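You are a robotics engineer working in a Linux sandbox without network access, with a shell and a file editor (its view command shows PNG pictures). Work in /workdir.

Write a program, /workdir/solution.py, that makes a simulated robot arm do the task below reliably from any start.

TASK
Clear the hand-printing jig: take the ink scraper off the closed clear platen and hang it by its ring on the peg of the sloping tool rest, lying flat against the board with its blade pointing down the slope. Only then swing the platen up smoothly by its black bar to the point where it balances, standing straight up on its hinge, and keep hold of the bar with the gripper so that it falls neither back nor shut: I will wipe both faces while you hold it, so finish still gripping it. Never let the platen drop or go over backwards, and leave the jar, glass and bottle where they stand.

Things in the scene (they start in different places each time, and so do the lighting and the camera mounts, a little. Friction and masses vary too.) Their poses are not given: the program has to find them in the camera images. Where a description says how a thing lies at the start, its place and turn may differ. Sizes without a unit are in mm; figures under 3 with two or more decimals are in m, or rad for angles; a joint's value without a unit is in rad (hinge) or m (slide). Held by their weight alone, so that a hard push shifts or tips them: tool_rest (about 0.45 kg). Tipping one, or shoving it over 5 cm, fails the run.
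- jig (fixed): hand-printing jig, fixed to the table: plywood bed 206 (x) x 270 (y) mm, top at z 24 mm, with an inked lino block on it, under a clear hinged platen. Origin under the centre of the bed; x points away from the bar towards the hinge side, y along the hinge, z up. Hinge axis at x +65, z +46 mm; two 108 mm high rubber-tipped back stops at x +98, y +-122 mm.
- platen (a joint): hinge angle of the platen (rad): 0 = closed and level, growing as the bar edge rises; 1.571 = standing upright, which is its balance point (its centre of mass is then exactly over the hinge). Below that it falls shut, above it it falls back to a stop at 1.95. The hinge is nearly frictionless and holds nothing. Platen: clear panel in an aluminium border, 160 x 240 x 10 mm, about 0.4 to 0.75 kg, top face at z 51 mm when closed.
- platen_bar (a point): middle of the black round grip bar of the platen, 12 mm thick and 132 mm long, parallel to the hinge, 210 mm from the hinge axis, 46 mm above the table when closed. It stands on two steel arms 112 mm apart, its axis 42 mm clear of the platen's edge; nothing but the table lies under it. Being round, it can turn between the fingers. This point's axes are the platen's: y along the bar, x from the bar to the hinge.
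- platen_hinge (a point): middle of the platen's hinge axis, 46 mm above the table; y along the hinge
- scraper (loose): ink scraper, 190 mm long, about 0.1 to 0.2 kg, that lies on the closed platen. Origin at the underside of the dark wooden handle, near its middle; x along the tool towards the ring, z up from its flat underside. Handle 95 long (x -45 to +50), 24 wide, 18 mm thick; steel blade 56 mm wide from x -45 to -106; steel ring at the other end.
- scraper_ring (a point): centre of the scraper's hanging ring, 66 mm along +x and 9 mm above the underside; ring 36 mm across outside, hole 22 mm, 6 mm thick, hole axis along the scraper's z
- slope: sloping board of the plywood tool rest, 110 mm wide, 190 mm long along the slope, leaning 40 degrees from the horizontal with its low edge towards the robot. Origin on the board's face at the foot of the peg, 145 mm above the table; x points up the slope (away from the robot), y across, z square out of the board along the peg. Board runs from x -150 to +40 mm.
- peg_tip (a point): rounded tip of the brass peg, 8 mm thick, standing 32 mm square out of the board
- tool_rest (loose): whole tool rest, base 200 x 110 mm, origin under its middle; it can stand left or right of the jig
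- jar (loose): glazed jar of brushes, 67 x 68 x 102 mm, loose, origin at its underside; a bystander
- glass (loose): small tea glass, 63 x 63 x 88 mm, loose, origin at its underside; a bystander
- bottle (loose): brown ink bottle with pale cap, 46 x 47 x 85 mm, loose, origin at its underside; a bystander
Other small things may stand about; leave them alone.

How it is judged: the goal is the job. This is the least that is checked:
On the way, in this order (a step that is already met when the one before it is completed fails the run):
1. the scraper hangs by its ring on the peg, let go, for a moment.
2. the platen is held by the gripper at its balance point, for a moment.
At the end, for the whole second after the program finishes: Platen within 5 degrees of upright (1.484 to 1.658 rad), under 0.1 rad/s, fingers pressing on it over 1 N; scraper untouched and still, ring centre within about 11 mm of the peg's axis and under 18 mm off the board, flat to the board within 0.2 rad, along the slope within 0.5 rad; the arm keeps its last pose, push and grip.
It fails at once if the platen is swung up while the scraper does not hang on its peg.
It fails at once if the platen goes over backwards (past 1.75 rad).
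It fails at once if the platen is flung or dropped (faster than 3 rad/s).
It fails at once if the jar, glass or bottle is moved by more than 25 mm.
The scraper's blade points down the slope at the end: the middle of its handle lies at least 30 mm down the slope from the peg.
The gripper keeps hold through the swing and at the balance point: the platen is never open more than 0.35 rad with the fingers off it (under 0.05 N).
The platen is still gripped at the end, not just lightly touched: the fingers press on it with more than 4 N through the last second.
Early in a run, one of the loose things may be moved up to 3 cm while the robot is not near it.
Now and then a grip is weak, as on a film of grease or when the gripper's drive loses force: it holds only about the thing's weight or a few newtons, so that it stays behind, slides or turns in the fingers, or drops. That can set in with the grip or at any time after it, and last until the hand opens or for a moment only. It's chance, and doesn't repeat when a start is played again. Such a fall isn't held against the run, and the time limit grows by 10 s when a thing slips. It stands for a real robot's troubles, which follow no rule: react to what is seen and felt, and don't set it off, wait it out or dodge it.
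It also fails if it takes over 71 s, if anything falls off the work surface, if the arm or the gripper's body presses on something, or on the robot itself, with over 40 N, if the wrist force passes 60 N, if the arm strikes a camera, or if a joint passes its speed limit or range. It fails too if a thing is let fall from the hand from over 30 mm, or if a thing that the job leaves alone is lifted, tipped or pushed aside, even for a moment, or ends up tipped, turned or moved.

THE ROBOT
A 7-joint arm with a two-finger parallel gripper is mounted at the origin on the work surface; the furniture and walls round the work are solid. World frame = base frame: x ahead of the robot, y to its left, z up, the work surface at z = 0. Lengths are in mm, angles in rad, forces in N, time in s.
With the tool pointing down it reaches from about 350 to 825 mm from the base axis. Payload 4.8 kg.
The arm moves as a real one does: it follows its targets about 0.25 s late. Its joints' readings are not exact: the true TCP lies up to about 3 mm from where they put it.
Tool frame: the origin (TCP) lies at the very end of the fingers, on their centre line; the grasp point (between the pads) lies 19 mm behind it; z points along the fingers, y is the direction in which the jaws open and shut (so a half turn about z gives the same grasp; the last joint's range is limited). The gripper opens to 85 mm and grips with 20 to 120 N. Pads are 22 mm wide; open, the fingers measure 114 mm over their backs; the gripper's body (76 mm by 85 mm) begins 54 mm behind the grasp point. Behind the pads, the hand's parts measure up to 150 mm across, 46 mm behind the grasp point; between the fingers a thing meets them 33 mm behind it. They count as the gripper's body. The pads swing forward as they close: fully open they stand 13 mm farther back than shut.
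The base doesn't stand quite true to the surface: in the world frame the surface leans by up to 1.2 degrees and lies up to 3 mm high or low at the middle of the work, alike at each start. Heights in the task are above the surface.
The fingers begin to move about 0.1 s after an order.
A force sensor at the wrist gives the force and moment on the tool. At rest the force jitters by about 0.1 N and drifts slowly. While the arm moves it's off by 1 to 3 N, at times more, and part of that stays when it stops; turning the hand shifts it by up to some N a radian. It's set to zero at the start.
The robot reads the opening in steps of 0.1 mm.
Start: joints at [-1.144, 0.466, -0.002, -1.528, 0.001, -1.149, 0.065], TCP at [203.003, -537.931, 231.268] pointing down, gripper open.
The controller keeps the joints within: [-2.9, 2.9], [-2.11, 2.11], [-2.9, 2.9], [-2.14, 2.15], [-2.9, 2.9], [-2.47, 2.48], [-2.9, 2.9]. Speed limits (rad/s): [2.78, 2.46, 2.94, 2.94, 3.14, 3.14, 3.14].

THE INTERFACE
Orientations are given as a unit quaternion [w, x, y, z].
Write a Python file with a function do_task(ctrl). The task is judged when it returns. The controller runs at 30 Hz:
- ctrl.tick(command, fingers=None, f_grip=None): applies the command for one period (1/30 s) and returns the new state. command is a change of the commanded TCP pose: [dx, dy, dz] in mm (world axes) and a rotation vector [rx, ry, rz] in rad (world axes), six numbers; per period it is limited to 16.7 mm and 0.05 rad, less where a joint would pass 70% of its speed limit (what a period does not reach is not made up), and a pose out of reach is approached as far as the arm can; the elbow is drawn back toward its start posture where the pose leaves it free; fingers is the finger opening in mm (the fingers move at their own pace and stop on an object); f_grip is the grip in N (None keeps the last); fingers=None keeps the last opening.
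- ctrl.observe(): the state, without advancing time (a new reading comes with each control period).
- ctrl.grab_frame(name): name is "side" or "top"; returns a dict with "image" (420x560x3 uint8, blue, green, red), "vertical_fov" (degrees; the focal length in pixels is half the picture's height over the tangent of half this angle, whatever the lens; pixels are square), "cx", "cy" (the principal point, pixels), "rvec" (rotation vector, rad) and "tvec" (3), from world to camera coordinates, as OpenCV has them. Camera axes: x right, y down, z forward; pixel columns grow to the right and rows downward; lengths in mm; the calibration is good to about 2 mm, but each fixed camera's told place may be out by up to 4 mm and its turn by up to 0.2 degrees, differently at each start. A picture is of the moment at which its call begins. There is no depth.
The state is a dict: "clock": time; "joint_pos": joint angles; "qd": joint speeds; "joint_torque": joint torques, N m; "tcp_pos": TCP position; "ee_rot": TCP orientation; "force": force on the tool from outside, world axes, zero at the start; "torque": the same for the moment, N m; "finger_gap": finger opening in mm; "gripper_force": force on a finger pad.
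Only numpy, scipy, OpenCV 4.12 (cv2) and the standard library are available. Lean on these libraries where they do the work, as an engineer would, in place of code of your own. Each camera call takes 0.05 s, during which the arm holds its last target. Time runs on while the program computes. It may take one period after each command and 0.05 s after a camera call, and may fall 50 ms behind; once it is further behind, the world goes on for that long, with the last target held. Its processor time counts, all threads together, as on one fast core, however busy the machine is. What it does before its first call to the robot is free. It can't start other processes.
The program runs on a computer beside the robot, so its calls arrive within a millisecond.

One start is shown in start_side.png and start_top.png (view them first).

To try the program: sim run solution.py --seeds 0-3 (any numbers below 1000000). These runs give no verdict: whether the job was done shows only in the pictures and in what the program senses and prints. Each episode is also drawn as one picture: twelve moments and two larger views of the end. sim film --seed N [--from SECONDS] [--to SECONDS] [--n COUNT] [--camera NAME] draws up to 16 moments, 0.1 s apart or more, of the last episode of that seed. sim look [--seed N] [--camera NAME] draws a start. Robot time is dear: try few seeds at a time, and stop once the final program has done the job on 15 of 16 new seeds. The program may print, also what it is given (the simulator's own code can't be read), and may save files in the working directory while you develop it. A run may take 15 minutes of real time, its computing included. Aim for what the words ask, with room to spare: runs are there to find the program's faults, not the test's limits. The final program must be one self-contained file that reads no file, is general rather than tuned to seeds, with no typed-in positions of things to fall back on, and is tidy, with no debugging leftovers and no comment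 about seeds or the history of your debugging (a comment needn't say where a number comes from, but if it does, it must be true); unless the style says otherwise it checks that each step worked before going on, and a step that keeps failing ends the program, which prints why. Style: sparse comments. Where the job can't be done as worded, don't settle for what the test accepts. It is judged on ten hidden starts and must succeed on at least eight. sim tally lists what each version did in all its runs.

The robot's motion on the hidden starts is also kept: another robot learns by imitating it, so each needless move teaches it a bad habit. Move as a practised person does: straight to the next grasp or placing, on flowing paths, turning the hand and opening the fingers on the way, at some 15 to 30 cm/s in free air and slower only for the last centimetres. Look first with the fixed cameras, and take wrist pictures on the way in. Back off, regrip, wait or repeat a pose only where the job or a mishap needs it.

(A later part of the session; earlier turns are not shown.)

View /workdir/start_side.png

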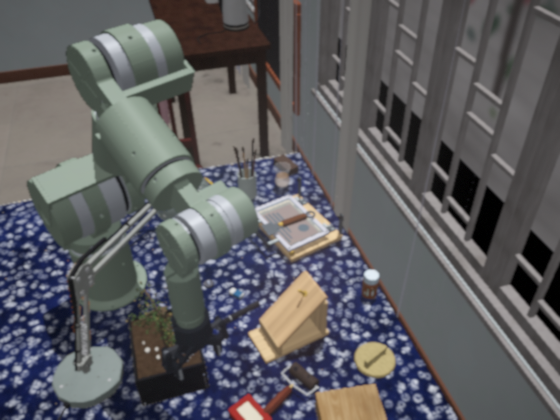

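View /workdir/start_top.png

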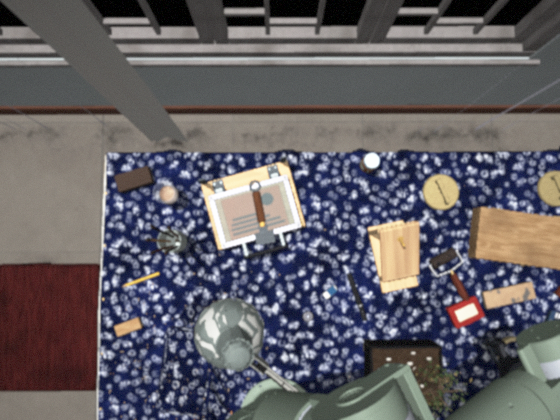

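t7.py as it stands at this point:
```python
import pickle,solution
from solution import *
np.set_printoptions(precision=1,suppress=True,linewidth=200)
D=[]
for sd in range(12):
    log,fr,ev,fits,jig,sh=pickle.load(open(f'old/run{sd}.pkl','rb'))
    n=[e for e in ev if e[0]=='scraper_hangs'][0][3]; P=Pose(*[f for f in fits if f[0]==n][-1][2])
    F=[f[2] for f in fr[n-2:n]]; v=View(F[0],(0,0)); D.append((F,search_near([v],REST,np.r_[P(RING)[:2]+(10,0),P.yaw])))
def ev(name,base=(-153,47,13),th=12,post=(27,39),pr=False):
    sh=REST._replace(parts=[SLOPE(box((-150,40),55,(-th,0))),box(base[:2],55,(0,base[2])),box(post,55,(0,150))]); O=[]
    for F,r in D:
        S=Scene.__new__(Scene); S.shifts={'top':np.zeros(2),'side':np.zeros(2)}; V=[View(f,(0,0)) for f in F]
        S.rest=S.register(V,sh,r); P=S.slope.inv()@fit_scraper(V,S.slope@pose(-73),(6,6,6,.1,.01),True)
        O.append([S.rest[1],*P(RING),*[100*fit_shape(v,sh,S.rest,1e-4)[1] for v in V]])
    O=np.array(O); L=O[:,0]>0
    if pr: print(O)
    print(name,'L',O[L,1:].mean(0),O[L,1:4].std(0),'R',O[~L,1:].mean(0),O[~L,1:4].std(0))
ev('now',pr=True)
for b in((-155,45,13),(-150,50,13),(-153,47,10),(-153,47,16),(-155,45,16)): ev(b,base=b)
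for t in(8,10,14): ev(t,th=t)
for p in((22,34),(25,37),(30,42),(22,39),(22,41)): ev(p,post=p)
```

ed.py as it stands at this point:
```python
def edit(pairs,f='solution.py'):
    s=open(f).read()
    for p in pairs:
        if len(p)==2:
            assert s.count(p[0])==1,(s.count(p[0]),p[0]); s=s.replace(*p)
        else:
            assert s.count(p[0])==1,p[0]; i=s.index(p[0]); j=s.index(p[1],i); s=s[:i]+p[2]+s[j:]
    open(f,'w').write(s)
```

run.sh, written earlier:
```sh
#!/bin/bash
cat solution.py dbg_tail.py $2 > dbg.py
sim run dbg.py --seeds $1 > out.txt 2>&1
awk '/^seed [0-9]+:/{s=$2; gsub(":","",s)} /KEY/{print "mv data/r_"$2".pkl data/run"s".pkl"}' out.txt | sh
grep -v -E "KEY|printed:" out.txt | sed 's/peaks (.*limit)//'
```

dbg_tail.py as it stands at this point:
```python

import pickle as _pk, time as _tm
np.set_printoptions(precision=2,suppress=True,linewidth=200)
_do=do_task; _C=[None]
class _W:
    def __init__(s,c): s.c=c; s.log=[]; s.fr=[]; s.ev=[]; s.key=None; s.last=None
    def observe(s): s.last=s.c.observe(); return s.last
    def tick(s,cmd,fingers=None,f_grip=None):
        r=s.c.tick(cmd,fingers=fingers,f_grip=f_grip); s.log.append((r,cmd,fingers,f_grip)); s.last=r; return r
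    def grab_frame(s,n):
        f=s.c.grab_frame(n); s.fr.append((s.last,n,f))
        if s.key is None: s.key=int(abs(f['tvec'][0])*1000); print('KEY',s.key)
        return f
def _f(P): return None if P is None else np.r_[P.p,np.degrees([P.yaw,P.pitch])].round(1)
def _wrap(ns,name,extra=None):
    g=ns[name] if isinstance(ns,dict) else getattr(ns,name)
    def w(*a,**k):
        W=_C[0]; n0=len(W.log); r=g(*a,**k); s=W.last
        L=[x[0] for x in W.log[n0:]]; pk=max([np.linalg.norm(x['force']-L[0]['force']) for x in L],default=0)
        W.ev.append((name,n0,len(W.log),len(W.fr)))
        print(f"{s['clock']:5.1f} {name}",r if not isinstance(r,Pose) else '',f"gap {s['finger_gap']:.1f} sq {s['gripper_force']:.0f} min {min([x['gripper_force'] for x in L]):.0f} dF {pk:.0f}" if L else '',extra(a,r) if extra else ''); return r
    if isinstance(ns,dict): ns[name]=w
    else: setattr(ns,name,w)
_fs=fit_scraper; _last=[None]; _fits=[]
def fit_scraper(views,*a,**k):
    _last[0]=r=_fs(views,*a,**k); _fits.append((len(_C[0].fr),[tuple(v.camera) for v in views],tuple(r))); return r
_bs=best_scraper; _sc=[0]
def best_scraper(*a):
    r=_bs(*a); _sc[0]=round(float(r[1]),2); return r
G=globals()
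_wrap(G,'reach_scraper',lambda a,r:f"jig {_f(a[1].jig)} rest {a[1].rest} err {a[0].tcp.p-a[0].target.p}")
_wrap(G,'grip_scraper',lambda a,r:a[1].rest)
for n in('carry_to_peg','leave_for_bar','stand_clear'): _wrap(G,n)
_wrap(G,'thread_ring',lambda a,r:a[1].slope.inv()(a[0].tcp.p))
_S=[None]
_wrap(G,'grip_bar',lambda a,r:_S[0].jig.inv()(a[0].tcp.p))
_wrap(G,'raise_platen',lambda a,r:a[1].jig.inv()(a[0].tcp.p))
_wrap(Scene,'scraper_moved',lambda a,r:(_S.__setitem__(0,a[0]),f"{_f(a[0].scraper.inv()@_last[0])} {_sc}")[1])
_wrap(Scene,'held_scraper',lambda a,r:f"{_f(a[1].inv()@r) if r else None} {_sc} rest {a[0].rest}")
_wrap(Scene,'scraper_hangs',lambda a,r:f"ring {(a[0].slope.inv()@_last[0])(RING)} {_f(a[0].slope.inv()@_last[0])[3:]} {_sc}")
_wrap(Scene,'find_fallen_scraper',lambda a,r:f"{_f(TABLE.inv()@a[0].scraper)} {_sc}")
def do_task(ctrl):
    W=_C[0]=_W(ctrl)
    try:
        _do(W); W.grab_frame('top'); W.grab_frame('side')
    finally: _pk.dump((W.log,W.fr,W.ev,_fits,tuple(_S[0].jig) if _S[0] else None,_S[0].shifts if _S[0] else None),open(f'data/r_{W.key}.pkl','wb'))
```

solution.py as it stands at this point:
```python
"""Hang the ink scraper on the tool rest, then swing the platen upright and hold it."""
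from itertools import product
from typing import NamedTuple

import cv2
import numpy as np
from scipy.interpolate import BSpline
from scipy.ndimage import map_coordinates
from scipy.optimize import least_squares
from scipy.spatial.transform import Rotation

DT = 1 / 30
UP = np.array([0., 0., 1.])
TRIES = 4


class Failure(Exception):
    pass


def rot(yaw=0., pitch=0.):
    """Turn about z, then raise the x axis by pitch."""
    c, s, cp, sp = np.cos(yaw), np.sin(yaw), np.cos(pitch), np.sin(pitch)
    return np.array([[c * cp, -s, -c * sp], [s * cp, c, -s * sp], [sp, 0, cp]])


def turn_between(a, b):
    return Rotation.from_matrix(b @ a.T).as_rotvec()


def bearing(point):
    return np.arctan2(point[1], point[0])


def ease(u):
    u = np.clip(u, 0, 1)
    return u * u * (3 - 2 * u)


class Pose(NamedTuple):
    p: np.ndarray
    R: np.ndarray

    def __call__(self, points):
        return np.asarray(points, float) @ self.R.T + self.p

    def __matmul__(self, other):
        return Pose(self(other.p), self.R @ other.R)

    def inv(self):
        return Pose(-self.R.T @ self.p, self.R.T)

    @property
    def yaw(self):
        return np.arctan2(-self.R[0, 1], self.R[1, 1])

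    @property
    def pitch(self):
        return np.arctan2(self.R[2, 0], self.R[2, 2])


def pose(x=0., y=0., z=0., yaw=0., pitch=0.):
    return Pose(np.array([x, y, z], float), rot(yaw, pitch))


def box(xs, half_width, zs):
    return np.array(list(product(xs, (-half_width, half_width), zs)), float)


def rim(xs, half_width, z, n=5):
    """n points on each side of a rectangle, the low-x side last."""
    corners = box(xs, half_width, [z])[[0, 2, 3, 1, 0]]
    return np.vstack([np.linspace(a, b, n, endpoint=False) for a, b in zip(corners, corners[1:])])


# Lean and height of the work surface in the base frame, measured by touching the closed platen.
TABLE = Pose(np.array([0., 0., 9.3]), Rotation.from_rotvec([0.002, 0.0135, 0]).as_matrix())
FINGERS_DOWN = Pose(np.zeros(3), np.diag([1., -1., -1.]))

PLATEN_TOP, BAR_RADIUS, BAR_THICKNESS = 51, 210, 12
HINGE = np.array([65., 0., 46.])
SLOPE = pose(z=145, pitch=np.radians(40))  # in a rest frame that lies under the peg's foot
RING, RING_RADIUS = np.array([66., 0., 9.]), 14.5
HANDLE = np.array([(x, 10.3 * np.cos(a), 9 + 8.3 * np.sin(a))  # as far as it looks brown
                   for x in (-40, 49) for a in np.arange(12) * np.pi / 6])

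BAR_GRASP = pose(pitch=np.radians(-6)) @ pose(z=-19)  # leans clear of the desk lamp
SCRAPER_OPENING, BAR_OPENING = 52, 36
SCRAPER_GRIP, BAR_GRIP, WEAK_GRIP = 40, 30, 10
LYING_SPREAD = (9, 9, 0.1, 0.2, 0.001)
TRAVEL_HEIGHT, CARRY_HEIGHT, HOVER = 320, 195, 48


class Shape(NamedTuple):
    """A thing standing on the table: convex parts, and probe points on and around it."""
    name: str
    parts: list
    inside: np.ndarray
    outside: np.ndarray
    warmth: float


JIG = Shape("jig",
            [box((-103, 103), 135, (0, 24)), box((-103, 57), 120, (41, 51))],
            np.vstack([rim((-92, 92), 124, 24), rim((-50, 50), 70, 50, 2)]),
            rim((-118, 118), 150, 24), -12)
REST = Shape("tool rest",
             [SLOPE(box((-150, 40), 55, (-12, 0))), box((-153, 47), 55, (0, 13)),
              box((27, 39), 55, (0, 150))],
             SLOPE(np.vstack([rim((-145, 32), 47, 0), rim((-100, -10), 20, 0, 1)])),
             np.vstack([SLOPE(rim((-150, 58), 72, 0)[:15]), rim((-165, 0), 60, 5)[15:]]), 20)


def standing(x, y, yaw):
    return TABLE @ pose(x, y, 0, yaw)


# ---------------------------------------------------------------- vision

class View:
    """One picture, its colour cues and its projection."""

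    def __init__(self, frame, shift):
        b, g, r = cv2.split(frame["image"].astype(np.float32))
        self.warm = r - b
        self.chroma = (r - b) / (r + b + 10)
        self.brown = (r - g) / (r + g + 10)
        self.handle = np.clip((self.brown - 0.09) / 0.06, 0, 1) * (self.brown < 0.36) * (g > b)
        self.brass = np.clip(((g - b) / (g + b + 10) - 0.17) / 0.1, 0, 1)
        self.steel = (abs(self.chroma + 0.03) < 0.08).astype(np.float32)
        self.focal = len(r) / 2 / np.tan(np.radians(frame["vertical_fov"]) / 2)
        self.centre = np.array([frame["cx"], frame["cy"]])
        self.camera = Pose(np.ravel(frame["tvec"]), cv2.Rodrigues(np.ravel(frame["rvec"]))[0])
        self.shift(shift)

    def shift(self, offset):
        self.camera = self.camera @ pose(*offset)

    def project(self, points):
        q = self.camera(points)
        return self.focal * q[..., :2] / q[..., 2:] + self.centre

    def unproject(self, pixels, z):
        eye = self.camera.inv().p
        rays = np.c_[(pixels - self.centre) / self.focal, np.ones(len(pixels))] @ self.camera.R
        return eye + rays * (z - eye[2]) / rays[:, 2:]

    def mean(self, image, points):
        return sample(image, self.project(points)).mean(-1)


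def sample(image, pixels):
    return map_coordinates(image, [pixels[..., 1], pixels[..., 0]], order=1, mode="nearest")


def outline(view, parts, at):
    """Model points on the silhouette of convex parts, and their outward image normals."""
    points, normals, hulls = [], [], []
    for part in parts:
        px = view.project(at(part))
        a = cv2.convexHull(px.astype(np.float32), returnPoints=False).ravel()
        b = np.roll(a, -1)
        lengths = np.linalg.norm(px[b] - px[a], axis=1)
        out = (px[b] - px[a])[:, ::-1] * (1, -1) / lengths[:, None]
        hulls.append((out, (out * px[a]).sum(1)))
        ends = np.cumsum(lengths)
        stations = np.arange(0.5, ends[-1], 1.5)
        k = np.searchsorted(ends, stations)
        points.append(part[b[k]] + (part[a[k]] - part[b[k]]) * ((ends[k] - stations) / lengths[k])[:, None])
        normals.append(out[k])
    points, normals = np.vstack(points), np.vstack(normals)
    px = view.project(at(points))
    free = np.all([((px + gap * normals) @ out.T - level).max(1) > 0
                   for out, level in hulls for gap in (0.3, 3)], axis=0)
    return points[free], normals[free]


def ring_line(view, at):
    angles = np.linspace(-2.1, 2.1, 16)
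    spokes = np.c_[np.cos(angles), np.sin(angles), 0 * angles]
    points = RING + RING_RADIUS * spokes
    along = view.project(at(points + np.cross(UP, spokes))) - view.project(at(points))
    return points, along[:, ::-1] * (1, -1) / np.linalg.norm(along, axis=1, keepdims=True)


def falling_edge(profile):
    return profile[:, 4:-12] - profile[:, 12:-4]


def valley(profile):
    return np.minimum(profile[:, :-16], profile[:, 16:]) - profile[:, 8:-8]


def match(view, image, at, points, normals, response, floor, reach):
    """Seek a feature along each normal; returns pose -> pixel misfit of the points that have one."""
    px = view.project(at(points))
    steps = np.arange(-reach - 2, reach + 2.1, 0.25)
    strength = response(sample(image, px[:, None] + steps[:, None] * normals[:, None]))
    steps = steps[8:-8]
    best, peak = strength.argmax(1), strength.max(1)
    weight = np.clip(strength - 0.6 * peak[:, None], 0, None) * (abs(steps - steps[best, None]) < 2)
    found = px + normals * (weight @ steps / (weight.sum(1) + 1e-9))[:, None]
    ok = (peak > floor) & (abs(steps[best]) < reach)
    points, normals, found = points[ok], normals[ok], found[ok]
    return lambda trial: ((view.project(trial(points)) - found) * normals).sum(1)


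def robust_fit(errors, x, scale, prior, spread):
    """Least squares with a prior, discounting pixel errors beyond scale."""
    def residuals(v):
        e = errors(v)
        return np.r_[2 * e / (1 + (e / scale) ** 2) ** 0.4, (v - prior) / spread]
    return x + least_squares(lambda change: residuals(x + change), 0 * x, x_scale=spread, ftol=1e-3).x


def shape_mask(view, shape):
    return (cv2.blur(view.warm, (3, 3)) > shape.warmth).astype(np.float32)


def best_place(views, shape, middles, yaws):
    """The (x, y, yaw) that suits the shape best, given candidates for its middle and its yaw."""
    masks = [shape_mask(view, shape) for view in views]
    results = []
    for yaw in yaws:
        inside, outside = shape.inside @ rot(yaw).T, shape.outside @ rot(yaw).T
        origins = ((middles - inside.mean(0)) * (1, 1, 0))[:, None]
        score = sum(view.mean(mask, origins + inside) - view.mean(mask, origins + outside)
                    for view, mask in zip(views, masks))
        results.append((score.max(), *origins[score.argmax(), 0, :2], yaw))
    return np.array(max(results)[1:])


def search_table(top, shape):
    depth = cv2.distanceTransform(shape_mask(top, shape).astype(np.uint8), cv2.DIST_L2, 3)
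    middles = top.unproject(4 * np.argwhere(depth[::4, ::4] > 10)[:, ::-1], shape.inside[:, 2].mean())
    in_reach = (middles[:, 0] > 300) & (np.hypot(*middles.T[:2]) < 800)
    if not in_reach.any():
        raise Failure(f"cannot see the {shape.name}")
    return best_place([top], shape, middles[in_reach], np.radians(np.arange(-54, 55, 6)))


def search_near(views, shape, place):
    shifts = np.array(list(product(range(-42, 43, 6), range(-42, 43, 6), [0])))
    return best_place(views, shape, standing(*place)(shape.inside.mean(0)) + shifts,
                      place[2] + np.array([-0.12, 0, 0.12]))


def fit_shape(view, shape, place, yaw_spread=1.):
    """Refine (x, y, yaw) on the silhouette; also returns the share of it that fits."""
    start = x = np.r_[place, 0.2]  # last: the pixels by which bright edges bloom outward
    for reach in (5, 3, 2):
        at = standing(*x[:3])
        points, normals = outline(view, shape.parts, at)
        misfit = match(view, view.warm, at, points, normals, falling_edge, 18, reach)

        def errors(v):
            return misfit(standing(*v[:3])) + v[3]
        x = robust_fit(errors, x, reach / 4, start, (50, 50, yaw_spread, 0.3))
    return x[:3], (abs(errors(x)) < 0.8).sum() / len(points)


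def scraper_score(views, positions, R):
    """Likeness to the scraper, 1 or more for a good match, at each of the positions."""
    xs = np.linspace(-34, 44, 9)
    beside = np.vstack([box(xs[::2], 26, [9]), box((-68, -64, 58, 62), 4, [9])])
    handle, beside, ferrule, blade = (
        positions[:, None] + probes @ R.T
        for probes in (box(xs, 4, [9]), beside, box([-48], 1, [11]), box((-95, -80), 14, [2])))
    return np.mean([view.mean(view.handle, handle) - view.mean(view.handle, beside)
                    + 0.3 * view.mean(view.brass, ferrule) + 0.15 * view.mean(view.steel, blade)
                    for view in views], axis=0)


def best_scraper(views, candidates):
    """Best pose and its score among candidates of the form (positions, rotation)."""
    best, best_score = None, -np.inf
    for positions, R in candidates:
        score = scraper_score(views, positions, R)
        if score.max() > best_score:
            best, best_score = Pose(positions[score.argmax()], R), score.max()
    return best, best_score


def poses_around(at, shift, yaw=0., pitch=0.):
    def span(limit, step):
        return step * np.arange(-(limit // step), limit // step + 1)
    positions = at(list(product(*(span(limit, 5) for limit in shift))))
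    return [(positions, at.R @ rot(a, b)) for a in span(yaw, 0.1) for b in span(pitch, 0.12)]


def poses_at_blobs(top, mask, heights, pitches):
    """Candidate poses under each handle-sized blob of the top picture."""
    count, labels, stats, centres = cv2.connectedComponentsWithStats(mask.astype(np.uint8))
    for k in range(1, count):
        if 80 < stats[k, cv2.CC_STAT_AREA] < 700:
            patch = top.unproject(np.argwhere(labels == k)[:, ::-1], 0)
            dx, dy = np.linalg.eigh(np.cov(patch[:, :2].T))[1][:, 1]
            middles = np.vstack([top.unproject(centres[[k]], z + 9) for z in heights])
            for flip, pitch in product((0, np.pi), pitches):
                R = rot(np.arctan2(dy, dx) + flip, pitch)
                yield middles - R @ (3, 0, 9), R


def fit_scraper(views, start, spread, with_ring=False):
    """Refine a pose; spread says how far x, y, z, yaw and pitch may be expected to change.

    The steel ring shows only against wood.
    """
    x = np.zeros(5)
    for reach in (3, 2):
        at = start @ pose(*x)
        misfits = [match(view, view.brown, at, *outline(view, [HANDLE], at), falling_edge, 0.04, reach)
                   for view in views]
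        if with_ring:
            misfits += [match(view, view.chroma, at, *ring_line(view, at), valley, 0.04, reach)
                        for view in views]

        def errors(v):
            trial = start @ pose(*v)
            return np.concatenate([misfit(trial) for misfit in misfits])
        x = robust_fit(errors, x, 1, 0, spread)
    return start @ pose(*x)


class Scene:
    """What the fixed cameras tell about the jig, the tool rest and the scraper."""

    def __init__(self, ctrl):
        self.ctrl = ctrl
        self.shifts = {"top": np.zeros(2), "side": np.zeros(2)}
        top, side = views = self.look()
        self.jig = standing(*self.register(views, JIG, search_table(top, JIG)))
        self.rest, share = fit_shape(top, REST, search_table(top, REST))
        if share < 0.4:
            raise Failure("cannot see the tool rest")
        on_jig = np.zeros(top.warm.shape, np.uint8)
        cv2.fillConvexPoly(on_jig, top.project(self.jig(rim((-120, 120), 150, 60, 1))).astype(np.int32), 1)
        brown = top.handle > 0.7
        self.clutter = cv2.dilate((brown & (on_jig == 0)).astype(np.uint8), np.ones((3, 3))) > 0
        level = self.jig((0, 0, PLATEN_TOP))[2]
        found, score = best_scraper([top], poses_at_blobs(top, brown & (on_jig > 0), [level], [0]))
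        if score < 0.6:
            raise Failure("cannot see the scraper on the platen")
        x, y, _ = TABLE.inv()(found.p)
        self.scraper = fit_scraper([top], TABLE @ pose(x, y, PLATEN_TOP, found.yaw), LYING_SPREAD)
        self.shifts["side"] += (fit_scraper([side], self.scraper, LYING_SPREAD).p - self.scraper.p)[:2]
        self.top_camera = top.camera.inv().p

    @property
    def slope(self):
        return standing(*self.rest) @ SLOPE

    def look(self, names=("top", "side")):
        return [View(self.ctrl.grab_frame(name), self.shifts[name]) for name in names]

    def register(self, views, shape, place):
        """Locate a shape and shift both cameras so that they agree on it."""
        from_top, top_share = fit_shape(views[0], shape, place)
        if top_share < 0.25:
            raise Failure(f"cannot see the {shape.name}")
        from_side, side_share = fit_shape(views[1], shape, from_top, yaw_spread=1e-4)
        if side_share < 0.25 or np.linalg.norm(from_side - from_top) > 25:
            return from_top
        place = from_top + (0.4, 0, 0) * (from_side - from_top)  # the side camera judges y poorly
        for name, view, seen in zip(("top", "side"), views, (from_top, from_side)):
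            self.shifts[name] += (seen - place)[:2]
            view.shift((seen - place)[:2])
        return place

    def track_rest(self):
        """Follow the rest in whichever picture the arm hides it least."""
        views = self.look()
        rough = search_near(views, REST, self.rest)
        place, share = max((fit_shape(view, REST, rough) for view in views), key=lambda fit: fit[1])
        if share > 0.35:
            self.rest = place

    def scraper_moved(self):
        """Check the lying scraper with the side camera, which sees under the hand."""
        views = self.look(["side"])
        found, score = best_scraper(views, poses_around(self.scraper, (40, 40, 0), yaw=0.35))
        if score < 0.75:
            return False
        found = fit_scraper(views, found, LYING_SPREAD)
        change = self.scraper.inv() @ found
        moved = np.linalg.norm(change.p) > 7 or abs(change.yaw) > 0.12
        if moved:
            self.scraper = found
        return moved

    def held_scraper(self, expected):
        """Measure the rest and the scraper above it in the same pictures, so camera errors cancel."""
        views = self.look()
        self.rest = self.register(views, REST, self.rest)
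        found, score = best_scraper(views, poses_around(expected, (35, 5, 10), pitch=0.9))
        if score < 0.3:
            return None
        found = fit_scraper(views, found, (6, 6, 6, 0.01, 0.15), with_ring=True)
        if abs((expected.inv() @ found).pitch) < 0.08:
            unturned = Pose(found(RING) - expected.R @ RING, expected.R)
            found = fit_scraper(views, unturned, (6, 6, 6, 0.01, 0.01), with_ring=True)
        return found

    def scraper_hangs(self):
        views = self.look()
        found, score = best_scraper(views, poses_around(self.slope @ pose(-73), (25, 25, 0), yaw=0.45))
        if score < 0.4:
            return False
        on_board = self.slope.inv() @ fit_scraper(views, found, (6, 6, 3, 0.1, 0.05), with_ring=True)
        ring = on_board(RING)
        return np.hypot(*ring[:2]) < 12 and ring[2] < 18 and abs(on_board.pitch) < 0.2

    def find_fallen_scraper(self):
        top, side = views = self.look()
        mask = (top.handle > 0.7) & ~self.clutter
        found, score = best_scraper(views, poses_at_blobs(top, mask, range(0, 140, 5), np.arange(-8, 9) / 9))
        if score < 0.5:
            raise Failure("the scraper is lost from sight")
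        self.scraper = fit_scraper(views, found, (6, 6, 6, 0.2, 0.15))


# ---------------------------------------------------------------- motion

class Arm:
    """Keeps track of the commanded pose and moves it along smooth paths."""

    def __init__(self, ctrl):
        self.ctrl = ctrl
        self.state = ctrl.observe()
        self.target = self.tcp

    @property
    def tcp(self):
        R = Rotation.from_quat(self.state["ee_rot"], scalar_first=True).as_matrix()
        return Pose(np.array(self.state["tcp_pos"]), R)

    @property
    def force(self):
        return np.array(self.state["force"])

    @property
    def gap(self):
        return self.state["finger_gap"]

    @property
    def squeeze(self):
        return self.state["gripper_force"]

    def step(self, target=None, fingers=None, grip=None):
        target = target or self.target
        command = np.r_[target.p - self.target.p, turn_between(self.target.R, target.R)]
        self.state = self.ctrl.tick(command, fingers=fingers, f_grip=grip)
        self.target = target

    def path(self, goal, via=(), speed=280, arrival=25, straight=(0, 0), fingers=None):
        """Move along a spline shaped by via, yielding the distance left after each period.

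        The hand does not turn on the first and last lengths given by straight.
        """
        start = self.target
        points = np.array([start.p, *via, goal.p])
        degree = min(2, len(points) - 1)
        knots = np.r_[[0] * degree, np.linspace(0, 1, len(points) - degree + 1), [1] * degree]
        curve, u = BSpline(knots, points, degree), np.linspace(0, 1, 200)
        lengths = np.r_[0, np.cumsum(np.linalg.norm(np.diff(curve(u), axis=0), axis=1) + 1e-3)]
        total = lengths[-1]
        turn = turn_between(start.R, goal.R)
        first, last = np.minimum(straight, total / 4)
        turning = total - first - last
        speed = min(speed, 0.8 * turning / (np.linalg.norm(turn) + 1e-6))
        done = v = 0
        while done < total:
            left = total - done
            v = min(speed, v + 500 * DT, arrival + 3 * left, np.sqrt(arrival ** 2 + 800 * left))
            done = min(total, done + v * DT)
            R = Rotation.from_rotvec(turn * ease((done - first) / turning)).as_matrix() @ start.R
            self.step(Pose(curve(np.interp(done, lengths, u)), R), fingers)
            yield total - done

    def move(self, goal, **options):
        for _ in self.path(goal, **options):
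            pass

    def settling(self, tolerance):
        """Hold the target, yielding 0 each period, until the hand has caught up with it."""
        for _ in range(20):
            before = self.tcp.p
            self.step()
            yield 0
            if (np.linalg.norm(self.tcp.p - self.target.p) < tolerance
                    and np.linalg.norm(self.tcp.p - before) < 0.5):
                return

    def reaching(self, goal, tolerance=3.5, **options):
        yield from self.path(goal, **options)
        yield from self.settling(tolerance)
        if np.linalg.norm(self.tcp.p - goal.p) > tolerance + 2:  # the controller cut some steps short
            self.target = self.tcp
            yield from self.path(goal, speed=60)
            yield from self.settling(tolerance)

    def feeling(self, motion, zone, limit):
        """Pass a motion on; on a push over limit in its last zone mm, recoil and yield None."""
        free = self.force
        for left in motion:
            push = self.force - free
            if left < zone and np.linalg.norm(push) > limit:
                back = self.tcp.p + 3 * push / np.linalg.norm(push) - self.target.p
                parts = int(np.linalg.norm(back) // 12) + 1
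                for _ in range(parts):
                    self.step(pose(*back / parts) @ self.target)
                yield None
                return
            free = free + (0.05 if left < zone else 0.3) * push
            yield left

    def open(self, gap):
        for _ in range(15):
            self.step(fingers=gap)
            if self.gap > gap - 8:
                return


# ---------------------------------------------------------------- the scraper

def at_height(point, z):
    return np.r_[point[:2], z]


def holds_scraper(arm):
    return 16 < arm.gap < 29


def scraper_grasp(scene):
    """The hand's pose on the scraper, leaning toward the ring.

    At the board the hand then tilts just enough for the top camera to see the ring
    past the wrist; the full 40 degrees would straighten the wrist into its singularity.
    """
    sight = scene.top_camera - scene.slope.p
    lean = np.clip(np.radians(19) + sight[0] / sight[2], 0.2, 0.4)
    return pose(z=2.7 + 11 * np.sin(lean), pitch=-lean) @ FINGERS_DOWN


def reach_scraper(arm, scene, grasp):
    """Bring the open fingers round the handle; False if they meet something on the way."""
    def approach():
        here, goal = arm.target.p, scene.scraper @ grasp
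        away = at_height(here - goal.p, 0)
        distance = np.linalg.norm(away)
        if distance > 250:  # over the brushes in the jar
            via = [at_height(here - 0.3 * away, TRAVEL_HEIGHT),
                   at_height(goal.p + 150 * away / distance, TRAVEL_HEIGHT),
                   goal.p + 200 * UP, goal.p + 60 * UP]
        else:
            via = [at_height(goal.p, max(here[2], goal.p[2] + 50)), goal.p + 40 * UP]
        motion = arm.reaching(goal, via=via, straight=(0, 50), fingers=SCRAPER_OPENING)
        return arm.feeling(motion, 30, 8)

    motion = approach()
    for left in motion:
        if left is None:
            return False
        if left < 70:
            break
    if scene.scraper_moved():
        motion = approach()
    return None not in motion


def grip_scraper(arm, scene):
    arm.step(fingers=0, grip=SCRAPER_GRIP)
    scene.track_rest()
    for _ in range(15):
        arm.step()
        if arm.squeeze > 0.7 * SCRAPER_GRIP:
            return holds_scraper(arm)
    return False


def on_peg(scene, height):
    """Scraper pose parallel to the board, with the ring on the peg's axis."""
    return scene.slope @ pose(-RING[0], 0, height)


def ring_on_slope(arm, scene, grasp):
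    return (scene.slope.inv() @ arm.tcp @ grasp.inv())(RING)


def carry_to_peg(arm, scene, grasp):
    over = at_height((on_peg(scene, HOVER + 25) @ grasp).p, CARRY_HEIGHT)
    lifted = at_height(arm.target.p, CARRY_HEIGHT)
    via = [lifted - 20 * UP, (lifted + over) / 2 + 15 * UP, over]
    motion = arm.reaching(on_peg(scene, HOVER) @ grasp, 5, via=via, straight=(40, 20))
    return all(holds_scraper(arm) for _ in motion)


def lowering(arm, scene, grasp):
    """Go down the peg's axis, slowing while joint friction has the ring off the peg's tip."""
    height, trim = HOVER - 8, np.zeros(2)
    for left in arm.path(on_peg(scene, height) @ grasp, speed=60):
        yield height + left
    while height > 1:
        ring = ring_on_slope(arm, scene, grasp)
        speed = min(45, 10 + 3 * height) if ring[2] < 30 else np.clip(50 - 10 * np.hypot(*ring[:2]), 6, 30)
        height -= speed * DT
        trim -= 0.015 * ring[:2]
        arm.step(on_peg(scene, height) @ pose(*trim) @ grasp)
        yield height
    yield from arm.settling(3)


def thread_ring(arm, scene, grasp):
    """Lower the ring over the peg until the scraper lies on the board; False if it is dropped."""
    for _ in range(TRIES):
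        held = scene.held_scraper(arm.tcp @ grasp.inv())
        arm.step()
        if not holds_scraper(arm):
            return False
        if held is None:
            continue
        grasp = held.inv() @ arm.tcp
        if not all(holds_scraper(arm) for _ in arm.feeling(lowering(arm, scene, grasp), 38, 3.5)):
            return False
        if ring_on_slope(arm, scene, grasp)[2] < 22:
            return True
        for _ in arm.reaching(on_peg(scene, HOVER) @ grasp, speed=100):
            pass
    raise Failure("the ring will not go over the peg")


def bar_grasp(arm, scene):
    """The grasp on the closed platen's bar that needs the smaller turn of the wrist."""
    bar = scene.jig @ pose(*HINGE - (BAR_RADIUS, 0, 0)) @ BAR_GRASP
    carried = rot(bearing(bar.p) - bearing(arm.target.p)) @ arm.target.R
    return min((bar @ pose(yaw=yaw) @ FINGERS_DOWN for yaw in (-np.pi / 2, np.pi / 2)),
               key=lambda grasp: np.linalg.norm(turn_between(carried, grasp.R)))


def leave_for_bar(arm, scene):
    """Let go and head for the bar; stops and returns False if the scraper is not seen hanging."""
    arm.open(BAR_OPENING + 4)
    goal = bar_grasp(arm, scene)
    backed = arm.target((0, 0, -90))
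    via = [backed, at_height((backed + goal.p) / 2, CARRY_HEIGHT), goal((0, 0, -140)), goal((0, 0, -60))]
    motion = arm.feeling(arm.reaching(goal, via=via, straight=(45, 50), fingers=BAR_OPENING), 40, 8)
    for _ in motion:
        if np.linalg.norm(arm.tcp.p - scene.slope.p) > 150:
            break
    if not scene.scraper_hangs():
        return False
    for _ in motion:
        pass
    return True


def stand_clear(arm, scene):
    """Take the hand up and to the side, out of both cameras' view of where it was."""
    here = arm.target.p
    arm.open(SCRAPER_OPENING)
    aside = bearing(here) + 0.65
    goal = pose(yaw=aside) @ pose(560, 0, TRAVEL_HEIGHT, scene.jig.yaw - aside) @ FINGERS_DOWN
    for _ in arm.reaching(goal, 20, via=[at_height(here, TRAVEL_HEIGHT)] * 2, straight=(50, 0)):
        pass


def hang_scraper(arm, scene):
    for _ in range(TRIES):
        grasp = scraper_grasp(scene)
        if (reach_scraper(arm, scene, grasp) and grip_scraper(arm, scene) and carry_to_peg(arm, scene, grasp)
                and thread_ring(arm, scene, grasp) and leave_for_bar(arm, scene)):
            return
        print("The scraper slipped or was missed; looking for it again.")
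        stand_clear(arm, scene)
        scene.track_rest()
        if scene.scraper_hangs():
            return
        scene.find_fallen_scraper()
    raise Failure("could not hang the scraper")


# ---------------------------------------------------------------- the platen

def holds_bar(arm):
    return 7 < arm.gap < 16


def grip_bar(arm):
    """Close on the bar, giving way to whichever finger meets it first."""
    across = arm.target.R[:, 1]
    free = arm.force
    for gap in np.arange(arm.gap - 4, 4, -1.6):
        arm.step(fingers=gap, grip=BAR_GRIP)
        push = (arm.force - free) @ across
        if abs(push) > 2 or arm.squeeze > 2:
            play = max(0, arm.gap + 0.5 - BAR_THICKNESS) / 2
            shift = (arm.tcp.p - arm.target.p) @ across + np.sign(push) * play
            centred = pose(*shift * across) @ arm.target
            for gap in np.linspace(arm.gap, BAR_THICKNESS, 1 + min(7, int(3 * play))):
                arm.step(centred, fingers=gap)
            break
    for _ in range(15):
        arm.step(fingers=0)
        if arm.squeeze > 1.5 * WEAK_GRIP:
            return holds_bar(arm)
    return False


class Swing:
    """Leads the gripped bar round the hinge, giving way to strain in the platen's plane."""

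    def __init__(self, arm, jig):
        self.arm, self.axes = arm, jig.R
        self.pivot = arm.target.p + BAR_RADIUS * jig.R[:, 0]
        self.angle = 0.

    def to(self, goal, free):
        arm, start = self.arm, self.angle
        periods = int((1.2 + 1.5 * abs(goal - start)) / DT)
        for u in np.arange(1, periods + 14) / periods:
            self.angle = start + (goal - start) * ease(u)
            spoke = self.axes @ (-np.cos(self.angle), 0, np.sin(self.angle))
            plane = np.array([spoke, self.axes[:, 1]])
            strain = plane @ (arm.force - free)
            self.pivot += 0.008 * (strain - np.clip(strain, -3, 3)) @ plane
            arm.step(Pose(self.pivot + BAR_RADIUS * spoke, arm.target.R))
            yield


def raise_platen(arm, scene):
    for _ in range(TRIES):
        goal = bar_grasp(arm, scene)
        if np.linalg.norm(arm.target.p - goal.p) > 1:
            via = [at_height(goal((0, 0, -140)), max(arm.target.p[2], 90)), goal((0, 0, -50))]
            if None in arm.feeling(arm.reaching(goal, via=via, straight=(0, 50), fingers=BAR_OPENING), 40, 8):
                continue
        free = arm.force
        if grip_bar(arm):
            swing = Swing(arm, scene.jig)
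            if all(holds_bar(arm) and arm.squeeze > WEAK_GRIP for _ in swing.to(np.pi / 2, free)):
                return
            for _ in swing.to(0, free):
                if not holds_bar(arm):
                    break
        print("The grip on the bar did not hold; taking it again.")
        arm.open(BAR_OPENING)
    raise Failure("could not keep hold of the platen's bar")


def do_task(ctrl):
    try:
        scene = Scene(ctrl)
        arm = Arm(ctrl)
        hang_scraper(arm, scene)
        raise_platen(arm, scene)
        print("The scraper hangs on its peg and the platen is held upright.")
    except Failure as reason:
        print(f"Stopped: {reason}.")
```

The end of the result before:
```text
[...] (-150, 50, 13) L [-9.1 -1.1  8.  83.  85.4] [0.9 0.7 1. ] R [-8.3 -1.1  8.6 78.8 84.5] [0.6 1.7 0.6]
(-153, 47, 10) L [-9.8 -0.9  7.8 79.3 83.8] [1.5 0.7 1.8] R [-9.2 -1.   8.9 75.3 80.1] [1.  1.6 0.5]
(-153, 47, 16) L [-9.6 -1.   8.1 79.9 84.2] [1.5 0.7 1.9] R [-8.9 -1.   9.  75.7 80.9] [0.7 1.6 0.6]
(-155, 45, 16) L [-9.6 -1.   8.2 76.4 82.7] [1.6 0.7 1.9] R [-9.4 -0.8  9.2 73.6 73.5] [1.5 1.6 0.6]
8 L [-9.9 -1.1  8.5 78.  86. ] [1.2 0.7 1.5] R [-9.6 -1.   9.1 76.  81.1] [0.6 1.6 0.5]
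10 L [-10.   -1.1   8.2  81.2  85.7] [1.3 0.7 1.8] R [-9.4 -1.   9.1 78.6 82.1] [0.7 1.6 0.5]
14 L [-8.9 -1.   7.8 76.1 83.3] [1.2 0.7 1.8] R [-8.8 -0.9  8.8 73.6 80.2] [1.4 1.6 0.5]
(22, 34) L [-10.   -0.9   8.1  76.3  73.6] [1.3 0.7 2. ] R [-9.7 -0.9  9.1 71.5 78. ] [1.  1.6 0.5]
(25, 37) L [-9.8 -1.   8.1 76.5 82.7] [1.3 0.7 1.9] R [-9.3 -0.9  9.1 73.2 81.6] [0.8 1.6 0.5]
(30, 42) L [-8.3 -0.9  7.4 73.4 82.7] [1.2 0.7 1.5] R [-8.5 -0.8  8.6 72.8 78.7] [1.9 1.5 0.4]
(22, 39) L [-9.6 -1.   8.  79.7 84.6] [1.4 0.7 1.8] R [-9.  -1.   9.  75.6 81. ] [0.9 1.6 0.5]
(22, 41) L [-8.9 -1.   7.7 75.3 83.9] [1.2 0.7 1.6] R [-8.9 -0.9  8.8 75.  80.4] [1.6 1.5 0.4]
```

```bash
cd /workdir; sed -i '/^ev(.now/,$d' t7.py; cat >> t7.py <<'E'
for b in(-150,-148):
  for t in(10,12):
    for p in((27,39),(29,41)): ev((b,t,p),base=(b,b+200,12),th=t,post=p)
E
python3 t7.py
cat > p3.py <<'E'
from ed import edit
edit([
("box((-153, 47), 55, (0, 13))","box((-150, 50), 55, (0, 12))"),
("= 40, 30, 10","= 30, 24, 10"),
("    def scraper_moved(self):","    def held_scraper",'''    def track_scraper(self):
        """Follow the lying scraper with the side camera, which sees under the hand; False if unseen."""
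        views = self.look(["side"])
        found, score = best_scraper(views, poses_around(self.scraper, (40, 40, 0), yaw=0.35))
        if score < 0.7:
            return False
        found = fit_scraper(views, found, LYING_SPREAD)
        change = self.scraper.inv() @ found
        if np.linalg.norm(change.p) > 6 or abs(change.yaw) > 0.12:
            self.scraper = found
        return True

'''),
("    def scraper_hangs(self):",'''    def is_on_peg(self, scraper):
        on_board = self.slope.inv() @ scraper
        ring = on_board(RING)  # beside the peg it would be 22 mm or more off its axis
        return np.hypot(*ring[:2]) < 15 and ring[2] < 20 and abs(on_board.pitch) < 0.2

    def scraper_hangs(self):'''),
("        if score < 0.4:\n            return False\n        on_board","    def find_fallen",'''        return score > 0.4 and self.is_on_peg(fit_scraper(views, found, (6, 6, 3, 0.1, 0.05), with_ring=True))

'''),
("        if np.linalg.norm(self.tcp.p - goal.p) > tolerance + 2:  # the controller cut some steps short\n",
'''        miss = np.linalg.norm(self.tcp.p - goal.p), np.linalg.norm(turn_between(self.tcp.R, goal.R))
        if miss[0] > tolerance + 2 or miss[1] > 0.05:  # the controller cut some steps short
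'''),
("    def move(self, goal, **options):","    def settling",""),
("    def open(self, gap):",'''    def move(self, goal, zone=0, limit=8, **options):
        """Go to goal; False if the hand met something in the last zone mm."""
        return None not in self.feeling(self.reaching(goal, **options), zone, limit)

    def open(self, gap):'''),
("    if scene.scraper_moved():\n","    aimed_at = scene.scraper\n    scene.track_scraper()\n    if scene.scraper is not aimed_at:\n"),
("def grip_scraper(","def on_peg",'''def grip_scraper(arm, scene):
    for _ in range(2):
        arm.step(fingers=0, grip=SCRAPER_GRIP)
        scene.track_rest()
        for _ in range(15):
            arm.step()
            if arm.squeeze > 1.5 * WEAK_GRIP:
                return holds_scraper(arm)
        arm.open(SCRAPER_OPENING)
    return False


'''),
("    via = [lifted - 20 * UP, (lifted","    via = [arm.target.p + 90 * scene.scraper.R[:, 2], (lifted"),
("    yield from arm.settling(3)\n","    yield from arm.settling(4)\n"),
("def thread_ring(","def bar_grasp",'''def thread_ring(arm, scene, grasp):
    """Lower the ring over the peg; False if the scraper has dropped or turned too far in the fingers."""
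    for _ in range(TRIES + 1):
        held = scene.held_scraper(arm.tcp @ grasp.inv())
        if held is None or not holds_scraper(arm):
            return False
        if scene.is_on_peg(held):
            return True
        grasp = held.inv() @ arm.tcp
        if not -0.7 < (grasp @ FINGERS_DOWN).pitch < -0.05:
            return False
        short = HOVER + RING[2] - ring_on_slope(arm, scene, grasp)[2]
        if short > 15:
            arm.move(pose(*short * scene.slope.R[:, 2]) @ arm.target, speed=100, tolerance=8)
        if not all(holds_scraper(arm) for _ in arm.feeling(lowering(arm, scene, grasp), 38, 3.5)):
            return False
    raise Failure("the ring will not go over the peg")


def put_back(arm, scene, grasp):
    """Lay a badly held scraper on the platen, which presses it level."""
    goal = scene.jig @ pose(-15, 0, PLATEN_TOP + 2) @ grasp
    over = at_height(goal.p, CARRY_HEIGHT + 25)
    arm.move(pose(z=100) @ goal, via=[at_height(arm.target((0, 0, -60)), over[2]), over], tolerance=30)
    arm.move(goal, zone=100, limit=12, speed=60)


'''),
("    for _ in arm.reaching(goal, 20","# ---------------------------------------------------------------- the platen",'''    arm.move(goal, via=[at_height(here, TRAVEL_HEIGHT + 30), at_height((here + goal.p) / 2, TRAVEL_HEIGHT)],
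             straight=(50, 0), tolerance=30)


def hang_scraper(arm, scene):
    for _ in range(TRIES):
        grasp = scraper_grasp(scene)
        gripped = reach_scraper(arm, scene, grasp) and grip_scraper(arm, scene)
        if gripped and carry_to_peg(arm, scene, grasp):
            if thread_ring(arm, scene, grasp):
                if leave_for_bar(arm, scene):
                    return
            elif holds_scraper(arm):
                put_back(arm, scene, grasp)
        print("The scraper slipped or was missed; taking it again.")
        arm.open(SCRAPER_OPENING)
        over_its_place = np.hypot(*(arm.tcp.p - scene.scraper.p)[:2]) < 50
        if gripped and over_its_place and scene.track_scraper():
            continue
        stand_clear(arm, scene)
        scene.track_rest()
        if scene.scraper_hangs():
            return
        scene.find_fallen_scraper()
    raise Failure("could not hang the scraper")


'''),
("    arm.open(SCRAPER_OPENING)\n    aside","    aside"),
("def holds_bar(arm):","def do_task",'''def holds_bar(arm):
    return arm.gap > BAR_THICKNESS / 2


def grip_bar(arm):
    """Close gently on the bar, giving way to whichever finger meets it first."""
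    across = arm.target.R[:, 1]
    free = arm.force
    for gap in np.r_[29, 27.5, 26, 24.5, 23:6:-0.7]:
        arm.step(fingers=gap, grip=BAR_GRIP)
        push = (arm.force - free) @ across
        if abs(push) > 1.5 or arm.squeeze > 2:
            play = max(0, arm.gap - BAR_THICKNESS) / 2
            shift = (arm.tcp.p - arm.target.p) @ across + np.sign(push) * play
            centred = pose(*shift * across) @ arm.target
            for gap in np.linspace(arm.gap, BAR_THICKNESS, 1 + min(8, int(3 * play))):
                arm.step(centred, fingers=gap)
            break
    for _ in range(15):
        arm.step(fingers=0)
        if arm.squeeze > 1.5 * WEAK_GRIP and arm.gap < BAR_THICKNESS + 2:
            return holds_bar(arm)
    return False


def swing_up(arm, scene, free):
    """Lead the bar round the hinge to upright, giving way to strain in the platen's plane.

    While the grip is weak the platen is lowered instead; False if it ends up shut.
    """
    axes = scene.jig.R
    pivot = arm.target.p + BAR_RADIUS * axes[:, 0]
    angle = rate = rested = 0
    give = np.zeros(2)
    while holds_bar(arm):
        firm = arm.squeeze > WEAK_GRIP
        left = (np.pi / 2 if firm else 0) - angle
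        rested = rested + 1 if abs(left) < 0.005 else 0
        if rested > 12:
            return firm
        wanted = np.sign(left) * min(SWING_RATE, np.sqrt(abs(left)), 6 * abs(left))
        rate += np.clip(wanted - rate, -0.8 * DT, 0.8 * DT)
        angle += rate * DT
        plane = np.array([(-np.cos(angle), 0, np.sin(angle)), (0, 1, 0)]) @ axes.T
        strain = plane @ (arm.force - free)
        strain -= np.clip(strain, -2.5, 2.5)
        give += 0.008 * strain
        arm.step(Pose(pivot + ((BAR_RADIUS, 0) + give + 0.04 * strain) @ plane, arm.target.R))
    return False


def raise_platen(arm, scene):
    for _ in range(TRIES):
        goal = bar_grasp(arm, scene)
        distance = np.linalg.norm(arm.target.p - goal.p)
        if distance > 8:
            via = [goal((0, 0, -max(distance, 50))), goal((0, 0, -40))]
            if not arm.move(goal, zone=40, via=via, straight=(0, 50), fingers=BAR_OPENING):
                continue
        free = arm.force
        if grip_bar(arm) and swing_up(arm, scene, free):
            return
        print("The grip on the bar did not hold; taking it again.")
        arm.open(BAR_OPENING)
    raise Failure("could not keep hold of the platen's bar")


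'''),
("goal((0, 0, -max(distance, 50)))","goal((0, 0, -np.clip(distance, 50, TRAVEL_HEIGHT)))"),
("LYING_SPREAD = (9","SWING_RATE = 0.52\nLYING_SPREAD = (9"),
])
edit([("_wrap(Scene,'scraper_moved'","_wrap(Scene,'track_scraper'"),("'stand_clear'): ","'stand_clear','put_back','swing_up'): "),
('''{_sc} rest {a[0].rest}")''','''{_sc} ring {(a[0].slope.inv()@r)(RING) if r else None} rest {a[0].rest}")''')],'dbg_tail.py')
E
python3 p3.py; ./run.sh 12-17
```

```text
(-150, 10, (27, 39)) L [-9.8 -1.   7.8 83.7 85.9] [1.4 0.7 1.7] R [-8.8 -1.1  8.7 80.7 84.4] [0.5 1.7 0.6]
(-150, 10, (29, 41)) L [-8.6 -1.   7.4 78.2 85. ] [1.3 0.7 1.5] R [-7.9 -1.1  8.3 75.7 83.1] [0.7 1.6 0.5]
(-150, 12, (27, 39)) L [-9.4 -1.   7.6 82.9 85.7] [1.4 0.7 1.6] R [-8.3 -1.1  8.6 78.7 84.2] [0.6 1.7 0.6]
(-150, 12, (29, 41)) L [-8.6 -0.9  7.3 78.3 85.6] [1.2 0.7 1.5] R [-7.9 -1.1  8.3 77.1 83. ] [0.6 1.6 0.5]
(-148, 10, (27, 39)) L [-9.7 -1.   7.8 81.3 81.3] [1.5 0.6 1.8] R [-8.5 -1.2  8.6 79.7 79.9] [0.5 1.7 0.6]
(-148, 10, (29, 41)) L [-8.5 -0.9  7.3 80.1 81.5] [1.4 0.7 1.6] R [-7.5 -1.1  8.2 76.7 79.3] [0.7 1.7 0.6]
(-148, 12, (27, 39)) L [-9.3 -0.9  7.4 81.1 80.8] [1.6 0.7 1.8] R [-8.  -1.1  8.4 77.8 80.8] [0.5 1.7 0.6]
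(-148, 12, (29, 41)) L [-8.4 -0.9  7.1 80.3 82.7] [1.4 0.7 1.6] R [-7.5 -1.1  8.1 78.  80.3] [0.5 1.7 0.6]
seed 12: ran (20.13 s, 0.05 s of it while the program computed)
  : {'wrist_N': 27.82, 'joint_speed': 0.41}
      3.4 track_scraper True  [-0.  -0.7 -0.   0.3  0. ] [1.36]
      4.4 reach_scraper True gap 52.0 sq 0 min 0 dF 2 jig [617.7  26.3   1.  -10.7  -0.8] rest [600.85 273.83   0.02] err [-0.01 -2.46  2.39]
      4.7 grip_scraper True gap 23.2 sq 33 min 0 dF 31 [588.25 283.12   0.02]
      7.3 carry_to_peg True gap 23.1 sq 30 min 29 dF 34 
      7.3 held_scraper   [ 0.4  6.4 -1.5 -0.5 -0.1] [0.92] ring [-2.35  2.56 56.61] rest [588.57 282.98   0.02]
      9.3 held_scraper   [ 0.6  1.8 -1.4 -0.8  0. ] [0.96] ring [ 0.79 -0.63  9.35] rest [588.62 283.1    0.02]
      9.3 thread_ring True gap 23.1 sq 30 min 30 dF 1 [-66.14  -8.08   8.57]
     11.1 scraper_hangs True  ring [-8.01 -0.28  8.7 ] [0.1 1.2] [1.23]
     13.6 leave_for_bar True gap 36.0 sq 0 min 0 dF 4 
     14.6 grip_bar True gap 11.2 sq 28 min 0 dF 10 [-144.47   -0.4    27.23]
     18.7 swing_up True gap 11.2 sq 27 min 26 dF 38 
     18.7 raise_platen None gap 11.2 sq 27 min 0 dF 28 [ 65.13   0.41 237.65]
    The scraper hangs on its peg and the platen is held upright.
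seed 13: ran (23.18 s)
  : {'wrist_N': 23.41, 'joint_speed': 0.41}
      3.7 track_scraper True  [ 0.5 -1.1 -0.   1.  -0. ] [1.28]
      4.8 reach_scraper True gap 52.0 sq 0 min 0 dF 4 jig [644.7  91.3   0.8   1.5  -0.8] rest [605.42 324.07   0.16] err [-0.5  -1.4   1.79]
      5.1 grip_scraper True gap 23.2 sq 32 min 0 dF 22 [599.29 297.43   0.16]
      5.8 carry_to_peg False gap 14.4 sq 0 min 0 dF 7 
    The scraper slipped or was missed; taking it again.
      6.2 track_scraper True  [ 0.  0.  0.  0. -0.] [1.32]
      6.6 track_scraper True  [-0.5  0.  -0.   0.9 -0. ] [1.31]
      7.8 reach_scraper True gap 52.0 sq 0 min 0 dF 2 jig [644.7  91.3   0.8   1.5  -0.8] rest [599.29 297.43   0.16] err [ 0.4  -3.36  0.76]
      8.2 grip_scraper True gap 23.1 sq 32 min 0 dF 7 [600.07 297.31   0.15]
     10.5 carry_to_peg True gap 23.1 sq 31 min 31 dF 10 
     10.5 held_scraper   [-1.7  4.1 -1.1 -0.9 -0.4] [0.9] ring [-1.6   1.61 56.32] rest [599.78 297.28   0.16]
     12.4 held_scraper   [-1.   2.  -3.3 -0.7  0.3] [0.94] ring [-1.11  0.92  8.11] rest [599.69 297.25   0.16]
     12.4 thread_ring True gap 23.1 sq 31 min 31 dF 1 [-64.28  -4.54   8.74]
     14.3 scraper_hangs True  ring [-8.   -2.38  8.91] [-0.6  0.3] [1.23]
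     16.7 leave_for_bar True gap 36.0 sq 0 min 0 dF 6 
     17.6 grip_bar True gap 11.5 sq 16 min 0 dF 7 [-147.43   -0.5    27.53]
     21.8 swing_up True gap 11.2 sq 26 min 0 dF 28 
     21.8 raise_platen None gap 11.2 sq 26 min 0 dF 24 [ 62.51   0.01 238.68]
    The scraper hangs on its peg and the platen is held upright.
seed 14: ran (19.67 s, 0.05 s of it while the program computed)
  : {'wrist_N': 29.56, 'joint_speed': 0.36}
      3.2 track_scraper True  [-0.4  0.  -0.   0.6 -0. ] [1.44]
      4.3 reach_scraper True gap 52.0 sq 0 min 0 dF 3 jig [569.8 -42.8   1.5  -4.1  -0.8] rest [ 614.54 -360.49    0.22] err [-2.72 -1.23  1.2 ]
      4.6 grip_scraper True gap 23.1 sq 32 min 0 dF 17 [ 634.69 -366.06    0.22]
      7.3 carry_to_peg True gap 23.1 sq 30 min 30 dF 12 
      7.3 held_scraper   [ 3.2  4.7 -2.3  0.8 -0.7] [0.95] ring [ 4.04  6.16 56.99] rest [ 636.02 -365.61    0.22]
      9.3 held_scraper   [-0.9 -0.5 -0.   0.5 -0.9] [0.93] ring [-0.44  1.41 10.08] rest [ 635.64 -366.9     0.22]
      9.3 thread_ring True gap 23.1 sq 30 min 30 dF 1 [-69.1   -3.28   9.56]
     10.7 scraper_hangs True  ring [-8.76  0.99  7.95] [-0.5  0.1] [1.43]
     13.2 leave_for_bar True gap 36.0 sq 0 min 0 dF 3 
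     14.0 grip_bar True gap 11.5 sq 16 min 0 dF 7 [-145.15   -0.29   27.76]
     18.3 swing_up True gap 11.2 sq 26 min 0 dF 33 
     18.3 raise_platen None gap 11.2 sq 26 min 0 dF 32 [ 64.11  -0.5  242.17]
    The scraper hangs on its peg and the platen is held upright.
seed 15: ran (19.67 s, 0.05 s of it while the program computed)
  : {'wrist_N': 26.01, 'joint_speed': 0.47}
      3.0 track_scraper True  [ 0.1 -0.3 -0.  -0.3 -0. ] [1.45]
      4.1 reach_scraper True gap 52.0 sq 0 min 0 dF 3 jig [581.  -71.8   1.3  -5.9  -0.8] rest [ 597.49 -340.93   -0.11] err [-0.83 -1.39  1.92]
      4.4 grip_scraper True gap 23.2 sq 32 min 0 dF 27 [ 616.92 -325.02   -0.11]
      6.8 carry_to_peg True gap 23.2 sq 29 min 29 dF 13 
      6.8 held_scraper   [ 3.5  3.3 -0.2  0.9 -0.1] [0.95] ring [ 4.94  5.87 57.65] rest [ 617.17 -325.27   -0.11]
      9.0 held_scraper   [-0.2  0.6 -0.5  0.1 -0.4] [0.88] ring [-0.06  0.48 10.49] rest [ 617.13 -325.17   -0.11]
      9.0 thread_ring True gap 23.2 sq 29 min 29 dF 1 [-69.45  -3.63   8.  ]
     10.5 scraper_hangs True  ring [-8.5  -1.12  8.75] [-0.8 -0.1] [1.4]
     13.2 leave_for_bar True gap 36.0 sq 0 min 0 dF 5 
     14.0 grip_bar True gap 11.2 sq 24 min 0 dF 3 [-145.6    -0.32   27.72]
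     18.3 swing_up True gap 11.0 sq 26 min 3 dF 28 
     18.3 raise_platen None gap 11.0 sq 26 min 0 dF 27 [ 63.94   0.28 241.8 ]
    The scraper hangs on its peg and the platen is held upright.
seed 16: ran (19.68 s)
  : {'wrist_N': 20.87, 'joint_speed': 0.31}
      3.2 track_scraper True  [-0.3 -1.2 -0.   1.3 -0. ] [1.45]
      4.2 reach_scraper True gap 52.0 sq 0 min 0 dF 5 jig [601.4 -35.6   1.1 -10.   -0.8] rest [ 629.58 -332.43   -0.21] err [-1.61 -1.1   1.65]
      4.5 grip_scraper True gap 23.1 sq 32 min 0 dF 12 [ 622.75 -349.98   -0.21]
      7.0 carry_to_peg True gap 23.1 sq 31 min 31 dF 4 
      7.0 held_scraper   [ 1.9 -1.5 -2.4  0.7 -0. ] [0.96] ring [ 2.69  0.17 56.4 ] rest [ 623.24 -350.46   -0.21]
      9.2 held_scraper   [ 0.  -0.2 -0.4  0.5 -0.2] [0.91] ring [ 0.33  0.36 10.35] rest [ 623.08 -350.41   -0.22]
      9.2 thread_ring True gap 23.1 sq 31 min 31 dF 1 [-67.63   1.46   9.42]
     10.6 scraper_hangs True  ring [-8.7   0.01  9.56] [-0.5  0.5] [1.44]
     13.2 leave_for_bar True gap 36.0 sq 0 min 0 dF 7 
     14.1 grip_bar True gap 11.2 sq 28 min 0 dF 20 [-147.35   -0.35   27.51]
     18.3 swing_up True gap 11.2 sq 25 min 23 dF 32 
     18.3 raise_platen None gap 11.2 sq 25 min 0 dF 22 [ 62.72   0.12 241.4 ]
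    The scraper hangs on its peg and the platen is held upright.
seed 17: ran (19.87 s, 0.05 s of it while the program computed)
  : {'wrist_N': 26.82, 'joint_speed': 0.45}
      3.5 track_scraper True  [ 0.7 -0.9 -0.   0.8 -0. ] [1.45]
      4.7 reach_scraper True gap 52.0 sq 0 min 0 dF 4 jig [590.9  90.6   1.5  10.2  -0.7] rest [581.19 397.34   0.05] err [-3.   -1.28  0.62]
      5.0 grip_scraper True gap 23.1 sq 32 min 0 dF 17 [581.65 380.17   0.05]
      7.6 carry_to_peg True gap 23.1 sq 30 min 30 dF 8 
      7.6 held_scraper   [-2.3  5.8  0.1 -0.4 -0.2] [0.85] ring [-2.59  2.33 58.88] rest [582.85 380.26   0.05]
      9.7 held_scraper   [-0.3  0.6 -0.9 -0.4 -0.1] [0.83] ring [-0.17 -0.88 10.02] rest [582.7  380.25   0.05]
      9.7 thread_ring True gap 23.1 sq 30 min 30 dF 1 [-63.5   -6.91   7.59]
     11.2 scraper_hangs True  ring [-9.17 -1.71  9.08] [ 1.3 -0.1] [1.13]
     13.3 leave_for_bar True gap 36.0 sq 0 min 0 dF 5 
     14.3 grip_bar True gap 11.2 sq 28 min 0 dF 22 [-144.38   -0.51   27.46]
     18.5 swing_up True gap 11.2 sq 26 min 25 dF 35 
     18.5 raise_platen None gap 11.2 sq 26 min 0 dF 28 [ 65.02   0.43 237.62]
    The scraper hangs on its peg and the platen is held upright.
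seed 12 drawn, picture: /workdir/pics/film_38_12.png
seed 13 drawn, picture: /workdir/pics/film_38_13.png
seed 14 drawn, picture: /workdir/pics/film_38_14.png
seed 15 drawn, picture: /workdir/pics/film_38_15.png
seed 16 drawn, picture: /workdir/pics/film_38_16.png
seed 17 drawn, picture: /workdir/pics/film_38_17.png
6 run
```

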